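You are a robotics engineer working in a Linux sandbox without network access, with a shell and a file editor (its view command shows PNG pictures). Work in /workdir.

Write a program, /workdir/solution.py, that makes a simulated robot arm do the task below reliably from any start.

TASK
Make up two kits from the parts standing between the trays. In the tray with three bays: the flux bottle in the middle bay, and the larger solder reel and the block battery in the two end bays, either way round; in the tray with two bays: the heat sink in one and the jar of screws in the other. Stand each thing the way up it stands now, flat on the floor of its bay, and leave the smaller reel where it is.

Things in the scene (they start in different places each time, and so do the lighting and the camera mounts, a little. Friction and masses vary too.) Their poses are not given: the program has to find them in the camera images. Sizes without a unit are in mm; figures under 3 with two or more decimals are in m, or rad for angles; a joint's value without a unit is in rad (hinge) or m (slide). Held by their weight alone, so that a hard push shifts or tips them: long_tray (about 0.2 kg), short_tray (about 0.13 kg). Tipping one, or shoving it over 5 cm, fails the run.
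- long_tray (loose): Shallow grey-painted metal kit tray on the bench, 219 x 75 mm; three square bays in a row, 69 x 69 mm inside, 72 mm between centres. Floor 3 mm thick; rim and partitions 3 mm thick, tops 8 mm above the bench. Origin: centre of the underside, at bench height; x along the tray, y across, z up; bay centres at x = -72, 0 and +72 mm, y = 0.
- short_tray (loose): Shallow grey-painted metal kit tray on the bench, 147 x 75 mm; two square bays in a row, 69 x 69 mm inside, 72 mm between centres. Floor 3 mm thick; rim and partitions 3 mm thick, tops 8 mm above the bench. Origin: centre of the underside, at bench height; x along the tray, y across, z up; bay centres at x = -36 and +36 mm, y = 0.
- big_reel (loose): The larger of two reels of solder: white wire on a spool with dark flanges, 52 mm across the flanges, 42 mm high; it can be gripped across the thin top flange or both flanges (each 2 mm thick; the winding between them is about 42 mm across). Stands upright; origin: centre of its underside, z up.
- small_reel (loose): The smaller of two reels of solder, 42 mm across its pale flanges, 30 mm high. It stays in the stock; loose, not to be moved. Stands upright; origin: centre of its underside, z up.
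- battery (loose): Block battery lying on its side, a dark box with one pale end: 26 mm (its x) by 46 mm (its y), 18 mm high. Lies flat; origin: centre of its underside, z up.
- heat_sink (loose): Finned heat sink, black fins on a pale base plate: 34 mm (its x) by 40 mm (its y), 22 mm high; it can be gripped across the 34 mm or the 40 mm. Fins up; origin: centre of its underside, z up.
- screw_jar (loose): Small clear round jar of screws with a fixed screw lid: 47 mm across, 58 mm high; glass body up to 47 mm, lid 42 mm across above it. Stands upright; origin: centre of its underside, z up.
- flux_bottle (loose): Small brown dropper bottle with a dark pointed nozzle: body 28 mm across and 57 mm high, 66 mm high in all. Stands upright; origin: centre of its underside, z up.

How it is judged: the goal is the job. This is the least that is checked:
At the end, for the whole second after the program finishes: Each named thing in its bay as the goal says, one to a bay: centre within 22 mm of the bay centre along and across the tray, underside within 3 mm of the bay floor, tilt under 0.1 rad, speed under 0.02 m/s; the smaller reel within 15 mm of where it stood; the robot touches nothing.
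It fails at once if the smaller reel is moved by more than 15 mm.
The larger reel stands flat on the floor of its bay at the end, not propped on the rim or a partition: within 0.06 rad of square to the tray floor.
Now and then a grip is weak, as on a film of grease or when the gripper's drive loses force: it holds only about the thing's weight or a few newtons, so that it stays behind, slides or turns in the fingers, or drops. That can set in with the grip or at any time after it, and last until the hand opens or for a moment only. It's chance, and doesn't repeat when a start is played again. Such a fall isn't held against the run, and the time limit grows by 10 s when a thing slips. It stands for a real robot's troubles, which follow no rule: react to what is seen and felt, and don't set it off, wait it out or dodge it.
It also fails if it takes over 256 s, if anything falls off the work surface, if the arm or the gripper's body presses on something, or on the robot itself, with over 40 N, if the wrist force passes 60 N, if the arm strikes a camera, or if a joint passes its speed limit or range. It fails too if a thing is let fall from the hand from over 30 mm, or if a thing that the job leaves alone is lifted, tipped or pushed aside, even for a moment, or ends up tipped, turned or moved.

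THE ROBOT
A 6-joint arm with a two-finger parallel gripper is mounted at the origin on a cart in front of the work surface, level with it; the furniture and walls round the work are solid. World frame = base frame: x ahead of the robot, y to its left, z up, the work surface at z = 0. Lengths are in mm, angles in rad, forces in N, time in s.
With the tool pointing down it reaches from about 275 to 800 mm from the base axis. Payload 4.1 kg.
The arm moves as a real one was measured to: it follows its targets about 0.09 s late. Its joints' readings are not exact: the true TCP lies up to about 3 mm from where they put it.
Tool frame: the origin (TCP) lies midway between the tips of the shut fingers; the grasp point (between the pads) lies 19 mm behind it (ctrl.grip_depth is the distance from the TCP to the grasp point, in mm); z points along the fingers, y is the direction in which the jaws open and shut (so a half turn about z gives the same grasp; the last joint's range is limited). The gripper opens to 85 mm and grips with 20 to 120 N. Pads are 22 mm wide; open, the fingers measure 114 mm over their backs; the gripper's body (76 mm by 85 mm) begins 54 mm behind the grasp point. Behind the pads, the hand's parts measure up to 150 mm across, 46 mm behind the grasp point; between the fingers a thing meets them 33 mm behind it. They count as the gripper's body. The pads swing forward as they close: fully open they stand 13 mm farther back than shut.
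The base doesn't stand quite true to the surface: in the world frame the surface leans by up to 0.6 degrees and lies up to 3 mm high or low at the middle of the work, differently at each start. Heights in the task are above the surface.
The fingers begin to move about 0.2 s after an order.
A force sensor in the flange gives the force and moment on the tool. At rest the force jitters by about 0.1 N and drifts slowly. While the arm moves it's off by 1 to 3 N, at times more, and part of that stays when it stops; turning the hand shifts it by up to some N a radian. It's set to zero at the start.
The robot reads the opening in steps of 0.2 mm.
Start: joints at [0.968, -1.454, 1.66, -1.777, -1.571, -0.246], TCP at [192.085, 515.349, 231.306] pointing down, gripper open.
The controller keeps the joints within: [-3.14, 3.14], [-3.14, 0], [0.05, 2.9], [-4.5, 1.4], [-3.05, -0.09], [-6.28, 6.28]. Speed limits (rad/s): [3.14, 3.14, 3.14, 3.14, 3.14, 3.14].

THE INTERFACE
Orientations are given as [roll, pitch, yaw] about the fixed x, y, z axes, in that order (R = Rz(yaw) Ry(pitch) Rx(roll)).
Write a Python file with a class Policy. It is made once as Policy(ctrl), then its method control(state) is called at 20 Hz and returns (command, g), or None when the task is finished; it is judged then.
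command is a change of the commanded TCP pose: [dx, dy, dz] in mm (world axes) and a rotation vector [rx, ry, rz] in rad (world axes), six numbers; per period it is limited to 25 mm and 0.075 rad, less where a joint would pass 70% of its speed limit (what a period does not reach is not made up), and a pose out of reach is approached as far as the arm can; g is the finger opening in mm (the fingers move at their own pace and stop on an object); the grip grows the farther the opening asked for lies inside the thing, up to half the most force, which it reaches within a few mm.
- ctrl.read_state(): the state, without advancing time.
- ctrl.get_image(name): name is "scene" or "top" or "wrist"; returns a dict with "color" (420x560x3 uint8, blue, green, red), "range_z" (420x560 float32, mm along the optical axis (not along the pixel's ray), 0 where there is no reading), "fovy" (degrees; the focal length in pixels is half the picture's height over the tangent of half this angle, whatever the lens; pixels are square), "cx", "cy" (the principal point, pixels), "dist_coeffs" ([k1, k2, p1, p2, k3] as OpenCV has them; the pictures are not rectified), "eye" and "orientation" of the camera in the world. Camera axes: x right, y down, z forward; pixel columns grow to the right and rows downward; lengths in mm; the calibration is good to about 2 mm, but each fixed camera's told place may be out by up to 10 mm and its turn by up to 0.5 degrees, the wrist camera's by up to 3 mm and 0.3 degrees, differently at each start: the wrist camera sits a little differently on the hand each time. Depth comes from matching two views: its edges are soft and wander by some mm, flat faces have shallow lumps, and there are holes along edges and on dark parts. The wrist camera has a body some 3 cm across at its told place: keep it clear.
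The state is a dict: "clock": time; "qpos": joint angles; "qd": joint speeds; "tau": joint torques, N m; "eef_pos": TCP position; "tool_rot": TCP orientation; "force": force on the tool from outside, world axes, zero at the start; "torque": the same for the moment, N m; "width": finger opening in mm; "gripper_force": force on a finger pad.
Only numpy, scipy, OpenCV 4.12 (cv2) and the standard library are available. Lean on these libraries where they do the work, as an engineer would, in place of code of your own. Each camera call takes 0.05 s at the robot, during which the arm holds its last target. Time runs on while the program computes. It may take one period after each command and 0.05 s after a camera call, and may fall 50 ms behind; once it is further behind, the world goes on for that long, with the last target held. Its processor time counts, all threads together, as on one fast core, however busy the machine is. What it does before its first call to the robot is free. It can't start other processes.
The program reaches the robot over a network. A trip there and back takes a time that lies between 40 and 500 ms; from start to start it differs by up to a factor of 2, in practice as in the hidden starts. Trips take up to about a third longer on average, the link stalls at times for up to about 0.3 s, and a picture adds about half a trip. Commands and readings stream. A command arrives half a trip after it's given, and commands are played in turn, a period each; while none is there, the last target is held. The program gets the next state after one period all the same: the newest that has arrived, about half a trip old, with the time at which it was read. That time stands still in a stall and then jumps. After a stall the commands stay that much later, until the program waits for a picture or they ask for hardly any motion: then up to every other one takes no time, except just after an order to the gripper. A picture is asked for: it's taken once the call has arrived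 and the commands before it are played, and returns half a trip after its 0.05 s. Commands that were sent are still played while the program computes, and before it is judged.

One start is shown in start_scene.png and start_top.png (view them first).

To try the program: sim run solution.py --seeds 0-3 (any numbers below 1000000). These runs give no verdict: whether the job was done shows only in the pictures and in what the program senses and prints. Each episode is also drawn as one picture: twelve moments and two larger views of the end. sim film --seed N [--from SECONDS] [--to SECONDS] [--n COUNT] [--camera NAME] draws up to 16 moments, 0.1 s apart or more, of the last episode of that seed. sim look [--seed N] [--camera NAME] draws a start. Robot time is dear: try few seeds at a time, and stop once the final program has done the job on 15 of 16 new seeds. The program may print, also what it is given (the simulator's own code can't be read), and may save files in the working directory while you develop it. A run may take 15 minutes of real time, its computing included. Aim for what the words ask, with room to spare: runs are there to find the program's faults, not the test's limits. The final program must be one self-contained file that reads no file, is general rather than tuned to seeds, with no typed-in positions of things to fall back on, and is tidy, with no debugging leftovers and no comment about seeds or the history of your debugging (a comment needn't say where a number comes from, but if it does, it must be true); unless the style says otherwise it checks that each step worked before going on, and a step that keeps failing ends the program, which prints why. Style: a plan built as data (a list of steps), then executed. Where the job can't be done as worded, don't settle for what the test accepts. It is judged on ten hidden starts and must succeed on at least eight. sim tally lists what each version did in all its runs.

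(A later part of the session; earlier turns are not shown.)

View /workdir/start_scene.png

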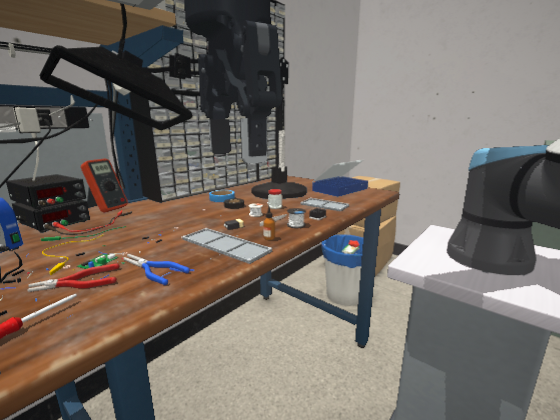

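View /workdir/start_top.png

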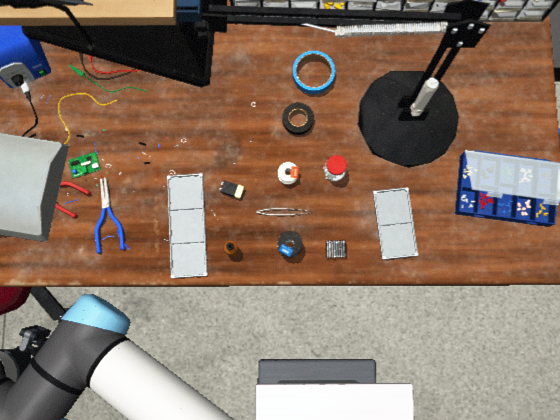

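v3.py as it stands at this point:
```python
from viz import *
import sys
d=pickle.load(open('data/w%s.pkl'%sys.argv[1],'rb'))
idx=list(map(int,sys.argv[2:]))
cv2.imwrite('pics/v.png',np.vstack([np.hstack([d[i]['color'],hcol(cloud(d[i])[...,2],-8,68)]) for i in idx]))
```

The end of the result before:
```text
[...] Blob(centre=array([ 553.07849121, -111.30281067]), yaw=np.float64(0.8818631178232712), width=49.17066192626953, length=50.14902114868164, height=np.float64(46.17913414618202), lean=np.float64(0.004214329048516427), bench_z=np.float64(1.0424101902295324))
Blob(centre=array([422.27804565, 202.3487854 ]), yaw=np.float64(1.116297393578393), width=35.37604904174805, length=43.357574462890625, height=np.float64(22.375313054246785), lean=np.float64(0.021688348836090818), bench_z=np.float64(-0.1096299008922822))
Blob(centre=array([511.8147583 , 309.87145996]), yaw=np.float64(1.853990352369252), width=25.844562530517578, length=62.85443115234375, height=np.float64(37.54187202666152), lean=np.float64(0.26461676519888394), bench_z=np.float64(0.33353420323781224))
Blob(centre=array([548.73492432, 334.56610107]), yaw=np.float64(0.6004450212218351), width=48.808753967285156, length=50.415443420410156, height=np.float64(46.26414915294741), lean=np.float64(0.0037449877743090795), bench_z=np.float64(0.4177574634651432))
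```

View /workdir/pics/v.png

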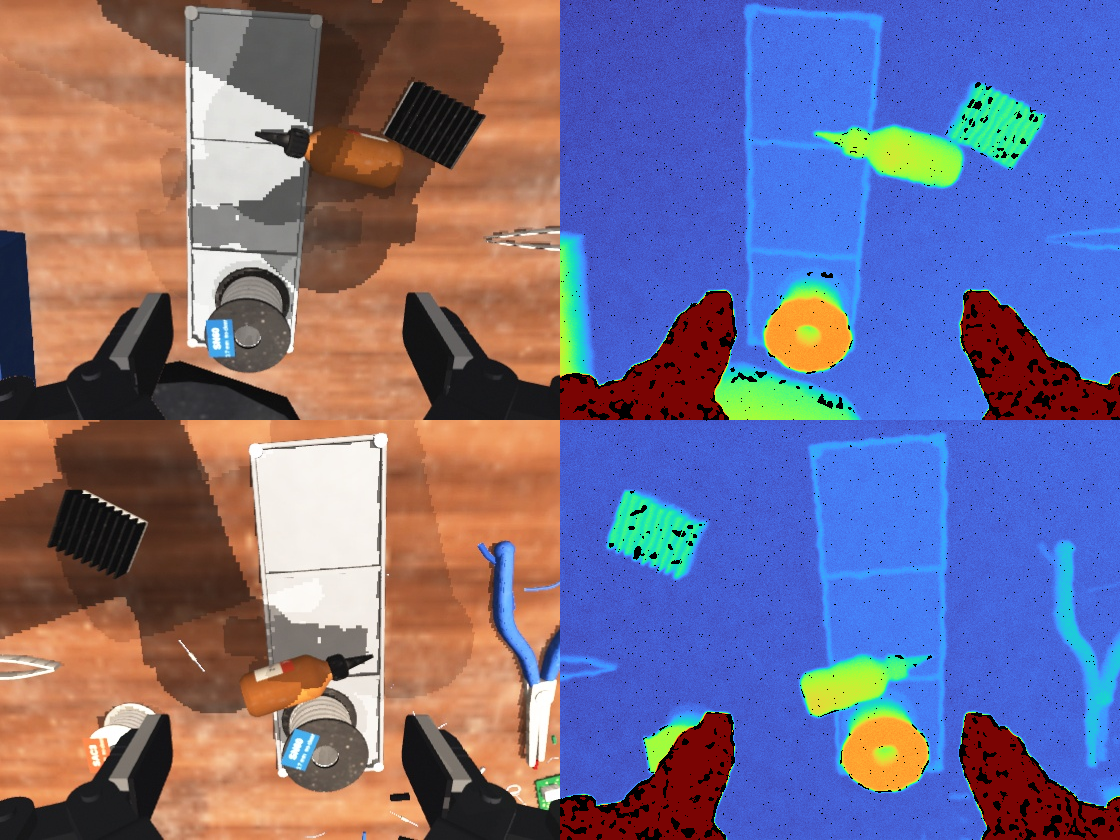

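```bash
cd /workdir; cat > inj_tail.py <<'E'

from dataclasses import replace
KINDS['flux_bottle']=replace(KINDS['flux_bottle'],grasp_height=44)
KINDS['screw_jar']=replace(KINDS['screw_jar'],grasp_height=36)
_Q = Policy
class Policy(_Q):
    def carry(s,name):
        d=DROP.pop(name,None)
        if d is not None:
            s.route[:,2]=np.minimum(s.route[:,2],s.parts[name].bench_z+s.hang+28)
            yield from s.arm.move(s.route[0],speed=60)
        n=0
        for c in _P.carry(s,name):
            if d is not None and n<5 and np.linalg.norm(s.arm.position[:2]-s.target(name)[1])<d+22:
                n+=1; c=(c[0],KINDS[name].width+3)
            yield c
E
(cat solution.py dbg_tail.py inj_tail.py; echo "DROP={'flux_bottle':80,'battery':36}") > inj.py; (cat solution.py dbg_tail.py inj_tail.py; echo "DROP={'screw_jar':45,'heat_sink':36,'battery':45}") > inj2.py; sim run inj.py --seeds 8;  sim run inj2.py --seeds 6
```

```text
seed 8: ran (186.69 s, 1.39 s of it while the program computed)
  peaks (forces smoothed over 0.04 s; joint_speed as a share of its limit): {'wrist_N': 19.82, 'joint_speed': 0.54}
  printed:
      seated screw_jar [-1.  -0.4] h 3.8 lean 0.005 mis 4.6 tray [ 491.4 -127.6]
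      seated big_reel [-1.1 -0. ] h 4.3 lean 0.006 mis 4.6 tray [480.  336.8]
    74.9 s: grasp(flux_bottle) failed: the grip is weak (4.5 N)
    89.9 s: carry(flux_bottle) failed: the part slipped out of the fingers
      seated flux_bottle [-0.2 -0.5] h 0.0 lean 1.434 mis 3.2 tray [479.6 336.7]
      seated heat_sink [0.2 1.1] h 2.0 lean 0.021 mis 2.7 tray [ 491.  -127.9]
      149.8 lift('battery',) slip [-0.2 -0.2] at [24.2 12.1] w 25.8 f 11.0 z 55
    154.6 s: carry(battery) failed: the part slipped out of the fingers
      seated battery [0.7 3.5] h 3.9 lean 0.004 mis 3.9 tray [479.3 336.5]
    Both kits are made up and checked.
    /workdir/data/r8_1842.pkl cam [-1.3 -0.1]
seed 8 drawn, picture: /workdir/pics/film_18_8.png
1 run
seed 6: ran (165.1 s, 1.21 s of it while the program computed)
  peaks (forces smoothed over 0.04 s; joint_speed as a share of its limit): {'wrist_N': 11.7, 'joint_speed': 0.54}
  printed:
    33.7 s: carry(screw_jar) failed: the part slipped out of the fingers
      seated big_reel [0.8 1.2] h 4.4 lean 0.008 mis 4.5 tray [483.1 314.2]
      seated flux_bottle [0.4 0.9] h 0.0 lean 1.430 mis 3.5 tray [483.4 313.7]
    95.8 s: carry(heat_sink) failed: the part slipped out of the fingers
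      110.5 set_down('heat_sink',) slip [0.2 2.2] at [20.1 16. ] w 32.1 f 62.4 z 76
      113.4 set_down('heat_sink',) slip [-0.   2.3] at [20.1 16. ] w 32.1 f 62.4 z 21
      seated heat_sink [1.2 0.7] h 3.2 lean 0.005 mis 3.6 tray [ 493.3 -120.5]
    136.5 s: carry(battery) failed: the part slipped out of the fingers
      seated battery [-0.4  0.6] h 4.1 lean 0.014 mis 4.2 tray [483.8 313.4]
      seated screw_jar [7.4 2.3] h 4.1 lean 0.007 mis 5.3 tray [ 494.2 -121. ]
    Both kits are made up and checked.
    /workdir/data/r9_1629.pkl cam [-1.2 -1.4]
seed 6 drawn, picture: /workdir/pics/film_19_6.png
1 run
```

```bash
cd /workdir; sed -n '1,125p' solution.py; awk 'length>105' solution.py; python3 -m pyflakes solution.py 2>&1 | head; sim run solution.py --seeds 100-103
```

```text
"""Make up two kits: move five parts from the stock into the bays of two trays.

The top camera finds the trays roughly; everything else is measured in the wrist
camera's depth, as heights above the bench. The job is a list of steps (build_plan)
that Policy.execute works through. Units: mm, rad, N, s.
"""
from contextlib import suppress
from dataclasses import dataclass

import cv2
import numpy as np
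from scipy.sparse.csgraph import dijkstra
from scipy.spatial.distance import pdist
from scipy.spatial.transform import Rotation

PERIOD = 0.05
UP = np.array([0.0, 0.0, 1.0])

# Trays
BAY_COUNT = {"long_tray": 3, "short_tray": 2}
BAY_PITCH, BAY_INSIDE, WALL = 72.0, 69.0, 3.0
FLOOR_HEIGHT, RIM_HEIGHT = 3.0, 8.0
ABOVE_RIM = 12.0            # what rises higher than this is not part of a tray

# Hand
FULL_OPENING = 85.0
FINGER_THICKNESS = 15.0
EMPTY_WIDTH = 3.0           # fingers closer than this hold nothing
FIRM_GRIP = 35.0            # least pad force of a sound grip

# Motion
WORK_YAW = np.pi            # wrist camera on the robot's side, away from the lamps
LOOK_LIMIT = np.array([595.0, 310.0])   # x, y: the raised arm stays short of the lamps
TRANSIT_RADIUS = 400.0      # the arm swings in at this reach, short of the lamp head
CLEAR_HEIGHT = 100.0        # above every part
LOOK_HEIGHT, TRAY_LOOK_HEIGHT, SURVEY_HEIGHT = 110.0, 140.0, 190.0
TRAVEL_SPEED, CARRY_SPEED, APPROACH_SPEED = 280.0, 120.0, 60.0
LOWERING_SPEED, TOUCH_SPEED = 35.0, 2.0
TURN_SPEED = 1.2
BUMP_FORCE, APPROACH_FORCE, TOUCH_FORCE = 20.0, 8.0, 2.0
TOUCH_GAP, TOUCH_DEPTH = 3.0, 6.0       # a set-down goes by feel from above to below its goal
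MAX_TRIES = 5


@dataclass(frozen=True)
class Kind:
    width: float            # the side that is gripped
    length: float
    height: float
    grasp_height: float     # of the TCP above the part's underside
    is_round: bool
    max_lean: float         # of its top face when it stands flat
    spike: float = 0.0      # a thin tip above `height`, which depth shows only in part

    @property
    def radius(self):
        return self.width / 2 if self.is_round else np.hypot(self.width, self.length) / 2


KINDS = {
    "big_reel": Kind(52, 52, 42, 18, True, 0.04),
    "small_reel": Kind(42, 42, 30, 0, True, 0.06),
    "screw_jar": Kind(47, 47, 58, 22, True, 0.06),
    "flux_bottle": Kind(28, 28, 66, 35, True, np.inf, spike=19),
    "heat_sink": Kind(34, 40, 22, 6, False, 0.09),
    "battery": Kind(26, 46, 18, 5, False, 0.07),
}

# Part, tray, and the bays it may go in. Tall parts go first, to make room for the hand.
KITS = [
    ("screw_jar", "short_tray", (0, 1)),
    ("big_reel", "long_tray", (0, 2)),
    ("flux_bottle", "long_tray", (1,)),
    ("heat_sink", "short_tray", (0, 1)),
    ("battery", "long_tray", (0, 2)),
]


# ---------------------------------------------------------------- the plan

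@dataclass(frozen=True)
class Step:
    action: str             # a method of Policy
    args: tuple = ()
    retry_from: "Step" = None   # where to take the plan up after a failure; default: here

    def __str__(self):
        return f"{self.action}({', '.join(map(str, self.args))})"


class StepFailed(Exception):
    """A step's check showed that it did not work."""


class PartLost(StepFailed):
    def __init__(self):
        super().__init__("the part slipped out of the fingers")


def build_plan():
    plan = [Step("find_trays"), Step("swing_in"), Step("survey_stock"),
            Step("calibrate_camera", ("big_reel",))]
    plan += [Step("measure_tray", (tray,)) for tray in BAY_COUNT]
    first_move = len(plan)
    for part, tray, bays in KITS:
        locate = Step("locate", (part,))
        plan += [Step("choose_bay", (part, tray, bays)), locate]
        plan += [Step(action, (part,), retry_from=locate)
                 for action in ("grasp", "lift", "carry", "set_down", "check_placed")]
    plan += [Step("check_kit", (tray,), retry_from=plan[first_move]) for tray in BAY_COUNT]
    return plan


# ---------------------------------------------------------------- geometry

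def heading(angle):
    return np.array([np.cos(angle), np.sin(angle)])


def in_frame(offsets, angle):
    """Plane vectors as seen along and across the direction `angle`."""
    return offsets @ np.column_stack([heading(angle), heading(angle + np.pi / 2)])


def work_yaw(angle):
seed 100: ran (172.7 s, 1.23 s of it while the program computed)
  peaks (forces smoothed over 0.04 s; joint_speed as a share of its limit): {'wrist_N': 15.77, 'joint_speed': 0.53}
  printed:
    31.5 s: grasp(screw_jar) failed: the grip is weak (20.0 N)
    42.5 s: grasp(screw_jar) failed: the grip is weak (28.9 N)
    Both kits are made up and checked.
seed 101: ran (160.97 s, 1.31 s of it while the program computed)
  peaks (forces smoothed over 0.04 s; joint_speed as a share of its limit): {'wrist_N': 21.69, 'joint_speed': 0.54}
  printed:
    31.5 s: grasp(screw_jar) failed: the grip is weak (7.9 N)
    Both kits are made up and checked.
seed 102: ran (152.15 s, 1.3 s of it while the program computed)
  peaks (forces smoothed over 0.04 s; joint_speed as a share of its limit): {'wrist_N': 18.2, 'joint_speed': 0.54}
  printed:
    Both kits are made up and checked.
seed 103: ran (135.43 s, 1.18 s of it while the program computed)
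  peaks (forces smoothed over 0.04 s; joint_speed as a share of its limit): {'wrist_N': 14.7, 'joint_speed': 0.54}
  printed:
    Both kits are made up and checked.
seed 100 drawn, picture: /workdir/pics/film_23_100.png
seed 101 drawn, picture: /workdir/pics/film_23_101.png
seed 102 drawn, picture: /workdir/pics/film_23_102.png
seed 103 drawn, picture: /workdir/pics/film_23_103.png
4 run
```

```bash
cd /workdir; sim run solution.py --seeds 104-107 | grep -v drawn; cat > ends.py <<'E'
import cv2,glob,sys,os,numpy as np
T=[]
for s in sys.argv[1:]:
    im=cv2.imread(max(glob.glob(f'pics/film_*_{s}.png'),key=os.path.getmtime))[675:]
    T.append(cv2.putText(cv2.resize(im,None,fx=.75,fy=.75,interpolation=cv2.INTER_AREA),s,(5,45),0,1,(0,255,0),2))
cv2.imwrite('pics/v.png',np.vstack([np.hstack(T[i:i+2]) for i in range(0,len(T),2)]))
E
python3 ends.py $(seq 100 107)
```

View /workdir/pics/v.png

```text
seed 104: ran (145.78 s, 1.32 s of it while the program computed)
  peaks (forces smoothed over 0.04 s; joint_speed as a share of its limit): {'wrist_N': 16.94, 'joint_speed': 0.55}
  printed:
    Both kits are made up and checked.
seed 105: ran (167.96 s, 1.32 s of it while the program computed)
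  peaks (forces smoothed over 0.04 s; joint_speed as a share of its limit): {'wrist_N': 21.03, 'joint_speed': 0.54}
  printed:
    32.5 s: grasp(screw_jar) failed: the grip is weak (3.1 N)
    Both kits are made up and checked.
seed 106: ran (146.76 s, 1.23 s of it while the program computed)
  peaks (forces smoothed over 0.04 s; joint_speed as a share of its limit): {'wrist_N': 18.34, 'joint_speed': 0.53}
  printed:
    28.4 s: grasp(screw_jar) failed: the grip is weak (9.7 N)
    Both kits are made up and checked.
seed 107: ran (156.95 s, 1.22 s of it while the program computed)
  peaks (forces smoothed over 0.04 s; joint_speed as a share of its limit): {'wrist_N': 19.65, 'joint_speed': 0.55}
  printed:
    Both kits are made up and checked.
4 run
```

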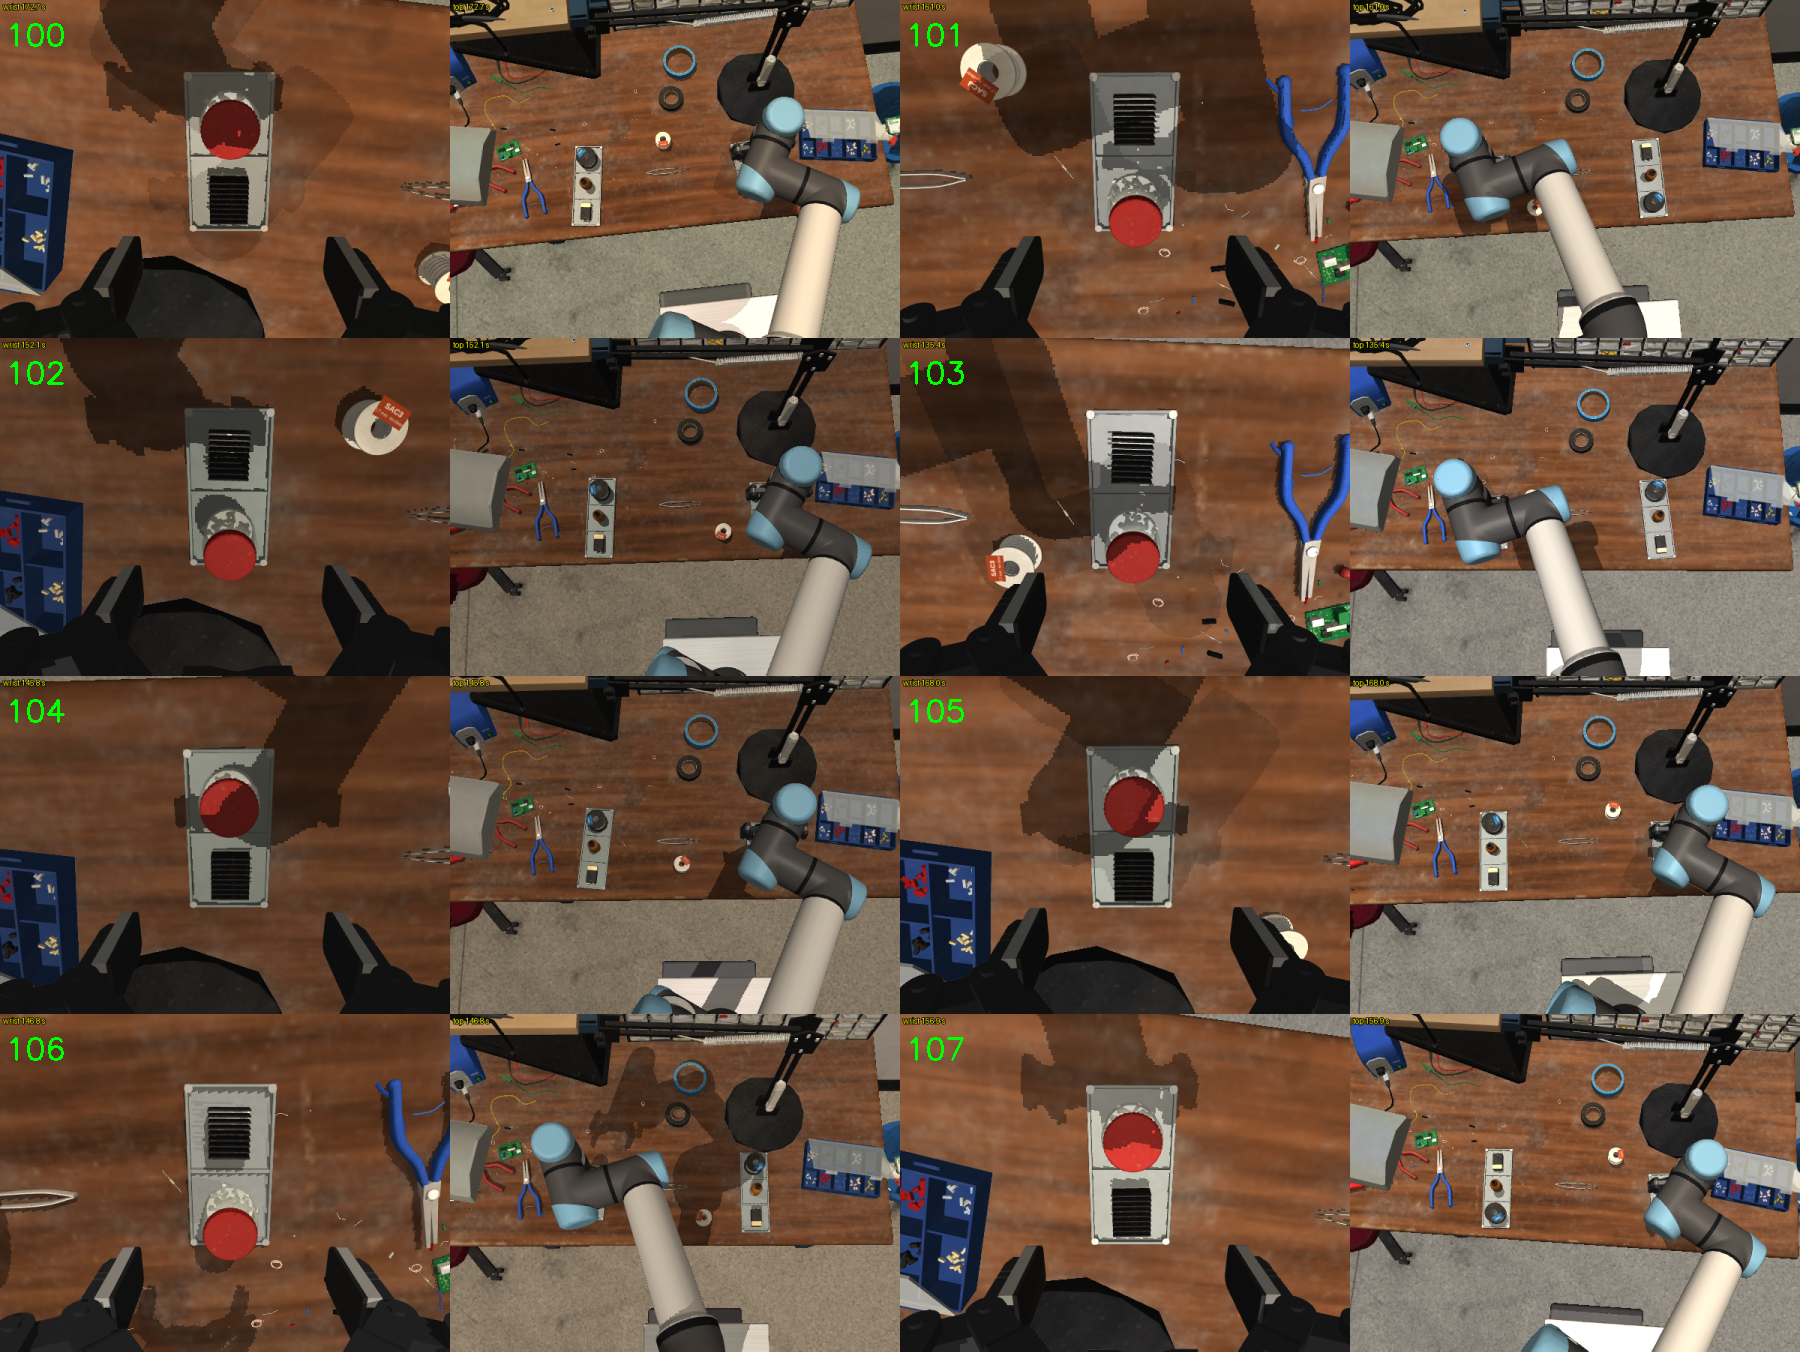

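```bash
cd /workdir; sim run solution.py --seeds 108-111 | grep -v drawn; sim run solution.py --seeds 112-115 | grep -v drawn; python3 ends.py $(seq 108 115)
```

View /workdir/pics/v.png

```text
seed 108: ran (171.0 s, 1.21 s of it while the program computed)
  peaks (forces smoothed over 0.04 s; joint_speed as a share of its limit): {'wrist_N': 22.16, 'joint_speed': 0.54}
  printed:
    33.1 s: lift(screw_jar) failed: the part slid 3 mm down in the fingers
    Both kits are made up and checked.
seed 109: ran (145.73 s, 1.33 s of it while the program computed)
  peaks (forces smoothed over 0.04 s; joint_speed as a share of its limit): {'wrist_N': 18.55, 'joint_speed': 0.53}
  printed:
    Both kits are made up and checked.
seed 110: ran (183.9 s, 1.18 s of it while the program computed)
  peaks (forces smoothed over 0.04 s; joint_speed as a share of its limit): {'wrist_N': 20.11, 'joint_speed': 0.55}
  printed:
    102.3 s: grasp(heat_sink) failed: the grip is weak (18.2 N)
    139.4 s: grasp(battery) failed: the grip is weak (16.7 N)
    151.5 s: grasp(battery) failed: the grip is weak (5.9 N)
    Both kits are made up and checked.
seed 111: ran (145.91 s, 1.21 s of it while the program computed)
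  peaks (forces smoothed over 0.04 s; joint_speed as a share of its limit): {'wrist_N': 14.51, 'joint_speed': 0.53}
  printed:
    52.1 s: grasp(big_reel) failed: the grip is weak (14.7 N)
    Both kits are made up and checked.
4 run
seed 112: ran (159.76 s, 1.2 s of it while the program computed)
  peaks (forces smoothed over 0.04 s; joint_speed as a share of its limit): {'wrist_N': 19.37, 'joint_speed': 0.54}
  printed:
    Both kits are made up and checked.
seed 113: ran (134.34 s, 1.17 s of it while the program computed)
  peaks (forces smoothed over 0.04 s; joint_speed as a share of its limit): {'wrist_N': 21.01, 'joint_speed': 0.54}
  printed:
    Both kits are made up and checked.
seed 114: ran (151.45 s, 1.32 s of it while the program computed)
  peaks (forces smoothed over 0.04 s; joint_speed as a share of its limit): {'wrist_N': 18.39, 'joint_speed': 0.54}
  printed:
    Both kits are made up and checked.
seed 115: ran (158.09 s, 1.31 s of it while the program computed)
  peaks (forces smoothed over 0.04 s; joint_speed as a share of its limit): {'wrist_N': 21.82, 'joint_speed': 0.54}
  printed:
    125.1 s: grasp(battery) failed: the grip is weak (27.9 N)
    Both kits are made up and checked.
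4 run
```

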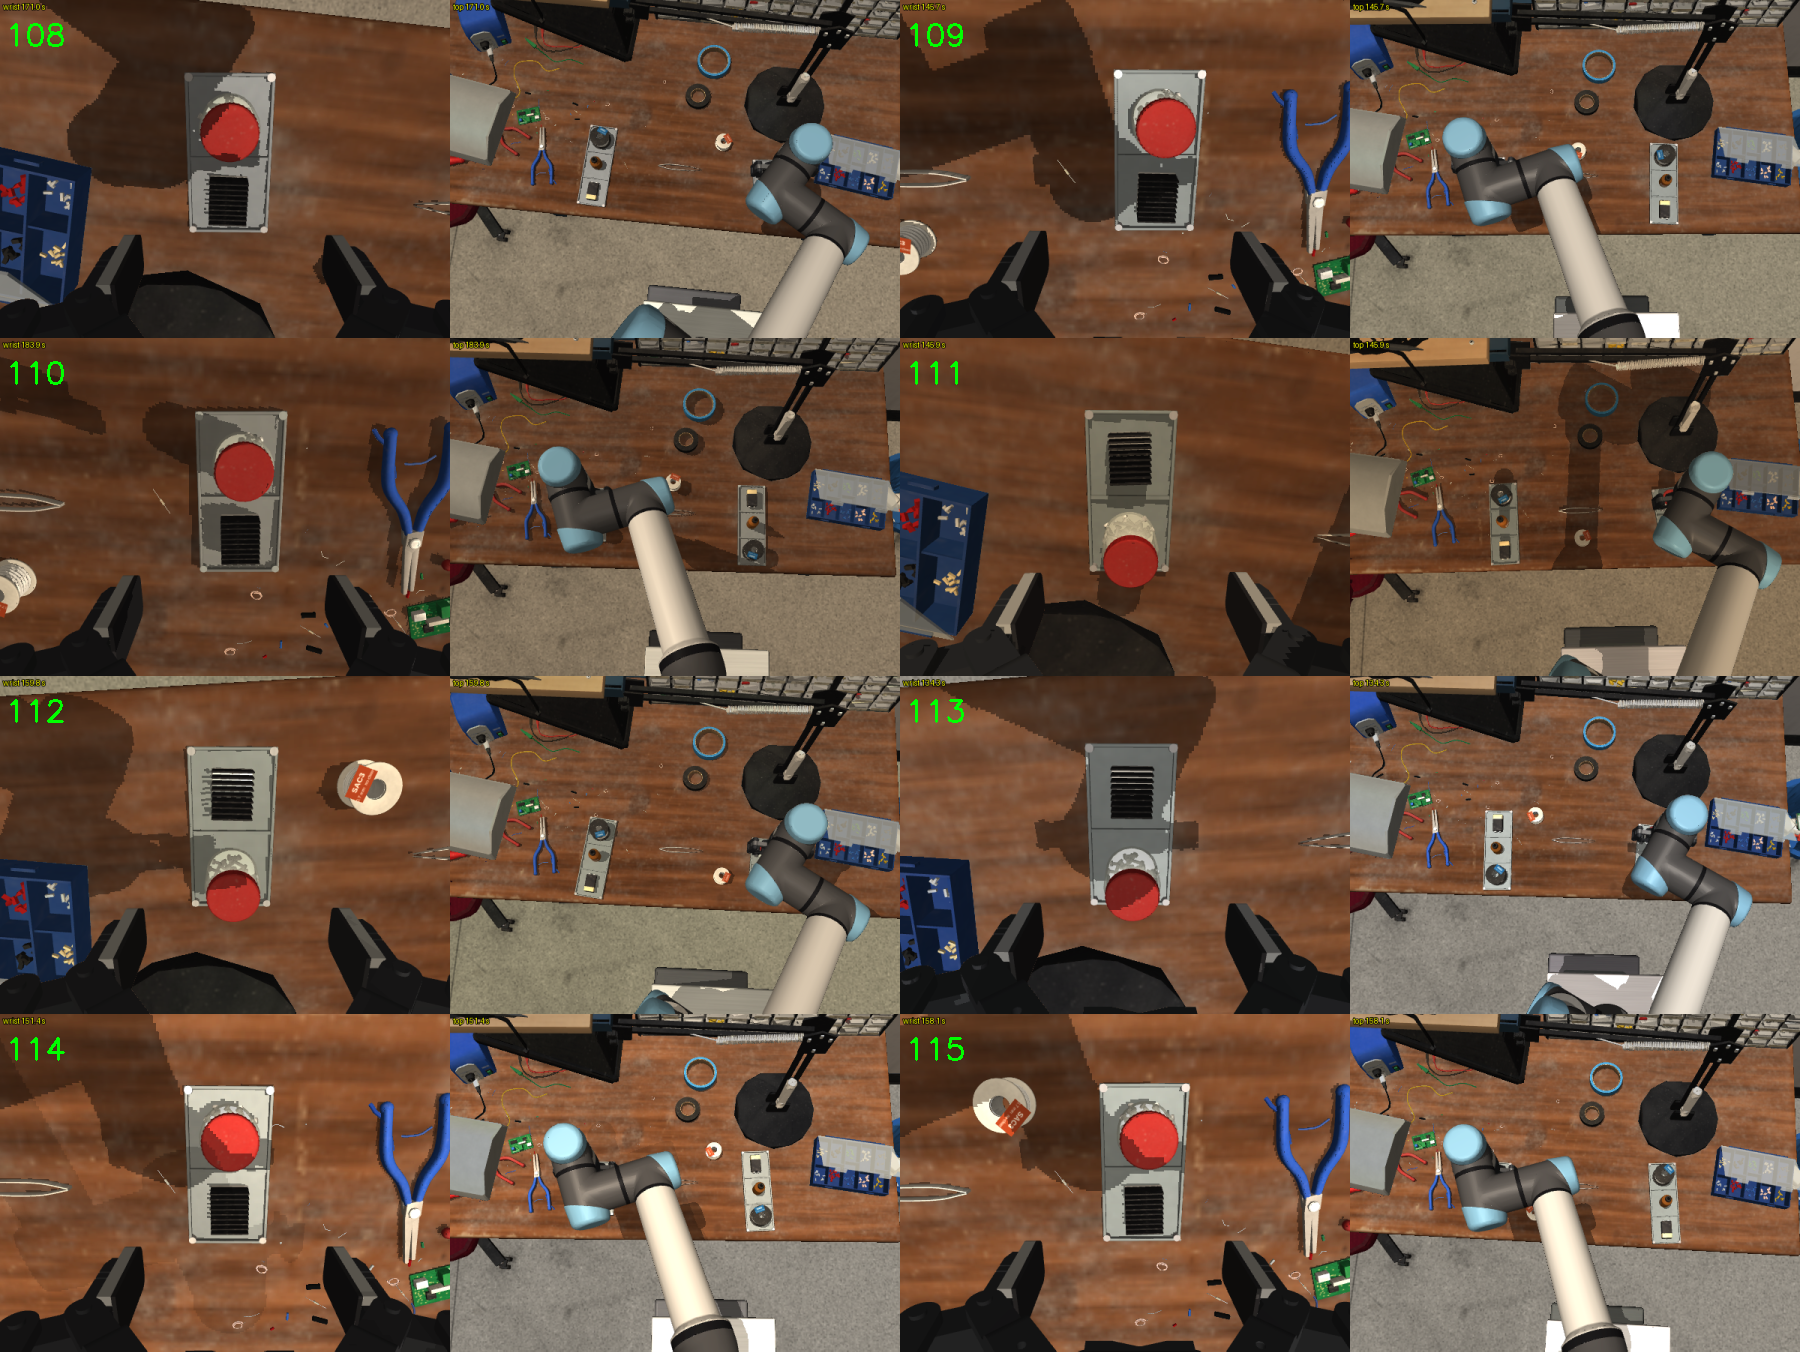

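```bash
cd /workdir; sim tally; python3 - <<'E'
import pickle,glob,numpy as np
from solution import *
for f in sorted(glob.glob('data/r*.pkl')):
    log,ims=pickle.load(open(f,'rb')); C=[]
    for k,i in enumerate(ims):
        if i['tag'].startswith(('surv','locate','measure')):
            i['range_z']=i['range_z'].astype(np.float32)
            C+=[(k,b.centre) for b in View(i,np.zeros(3)).blobs() if b.mismatch(KINDS['small_reel'])<4]
    print(f,len(C),'last view %d/%d'%(C[-1][0],len(ims)-1),'max apparent shift %.1f'%max(np.linalg.norm(c-C[0][1]) for _,c in C))
E
grep -nE "open\(|pickle|seed|debug" solution.py; mkdir -p dev; mv cap.py viz.py v2.py v3.py off.py prof.py ed.py e[1-4].py dbg*.py inj*.py lg.py ends.py data dev/; ls
```

```text
version 1, cap.py: 1 runs, on seeds 0; peak wrist force 0 N, highest fall 0 mm, largest shift of a thing to be left alone 0 mm
version 2, cap.py: 1 runs, on seeds 1; peak wrist force 3 N, highest fall 0 mm, largest shift of a thing to be left alone 0 mm
version 3, dbg.py: 1 runs, on seeds 0; peak wrist force 33 N, highest fall 0 mm, largest shift of a thing to be left alone 0 mm
version 4, dbg.py: 4 runs, on seeds 1-4; peak wrist force 37 N, highest fall 0 mm, largest shift of a thing to be left alone 0 mm
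version 5, dbg.py: 4 runs, on seeds 4-7; peak wrist force 3 N, highest fall 0 mm, largest shift of a thing to be left alone 0 mm
version 6, dbg.py: 4 runs, on seeds 4-7; peak wrist force 25 N, highest fall 0 mm, largest shift of a thing to be left alone 0 mm
version 7, inj.py: 2 runs, on seeds 7-8; peak wrist force 16 N, highest fall 17 mm, largest shift of a thing to be left alone 0 mm
version 8, inj.py: 1 runs, on seeds 8; peak wrist force 20 N, highest fall 10 mm, largest shift of a thing to be left alone 0 mm
version 9, inj2.py: 1 runs, on seeds 6; peak wrist force 12 N, highest fall 11 mm, largest shift of a thing to be left alone 0 mm
version 10, solution.py as it stands: 16 runs, on seeds 100-115; peak wrist force 22 N, highest fall 0 mm, largest shift of a thing to be left alone 0 mm
data/r0_1391.pkl 7 last view 33/33 max apparent shift 2.5
data/r1_760.pkl 6 last view 14/18 max apparent shift 3.3
data/r3_1317.pkl 2 last view 32/39 max apparent shift 2.9
data/r3_1319.pkl 2 last view 25/38 max apparent shift 0.5
data/r4_1339.pkl 2 last view 19/38 max apparent shift 1.8
data/r5_1504.pkl 6 last view 38/38 max apparent shift 1.7
data/r6_1727.pkl 12 last view 62/62 max apparent shift 2.7
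data/r7_1718.pkl 13 last view 57/59 max apparent shift 1.6
data/r8_1842.pkl 2 last view 13/50 max apparent shift 0.8
data/r9_1629.pkl 4 last view 29/47 max apparent shift 202.1
dev
pics
solution.py
start_scene.png
start_top.png
```

```bash
cd /workdir; python3 -B - <<'E'
import pickle,numpy as np
from solution import *
log,ims=pickle.load(open('dev/data/r9_1629.pkl','rb'))
for k,i in enumerate(ims):
    if i['tag'].startswith(('surv','locate','measure')):
        i['range_z']=i['range_z'].astype(np.float32)
        for b in View(i,np.zeros(3)).blobs():
            if b.mismatch(KINDS['small_reel'])<4: print(k,i['tag'],b.centre.round(),round(b.lean,2))
    if i['tag'].startswith("grasp('heat"): print(k,i['tag'],i['pos'].round())
E
```

```text
1 survey_stock() [446. 111.] 0.01
18 locate('flux_bottle',) [446. 110.] 0.01
25 grasp('heat_sink',) [557. 203.  11.]
28 locate('heat_sink',) [540. -68.] 0.21
29 locate('heat_sink',) [540. -68.] 0.21
30 grasp('heat_sink',) [539. -70.  13.]
```

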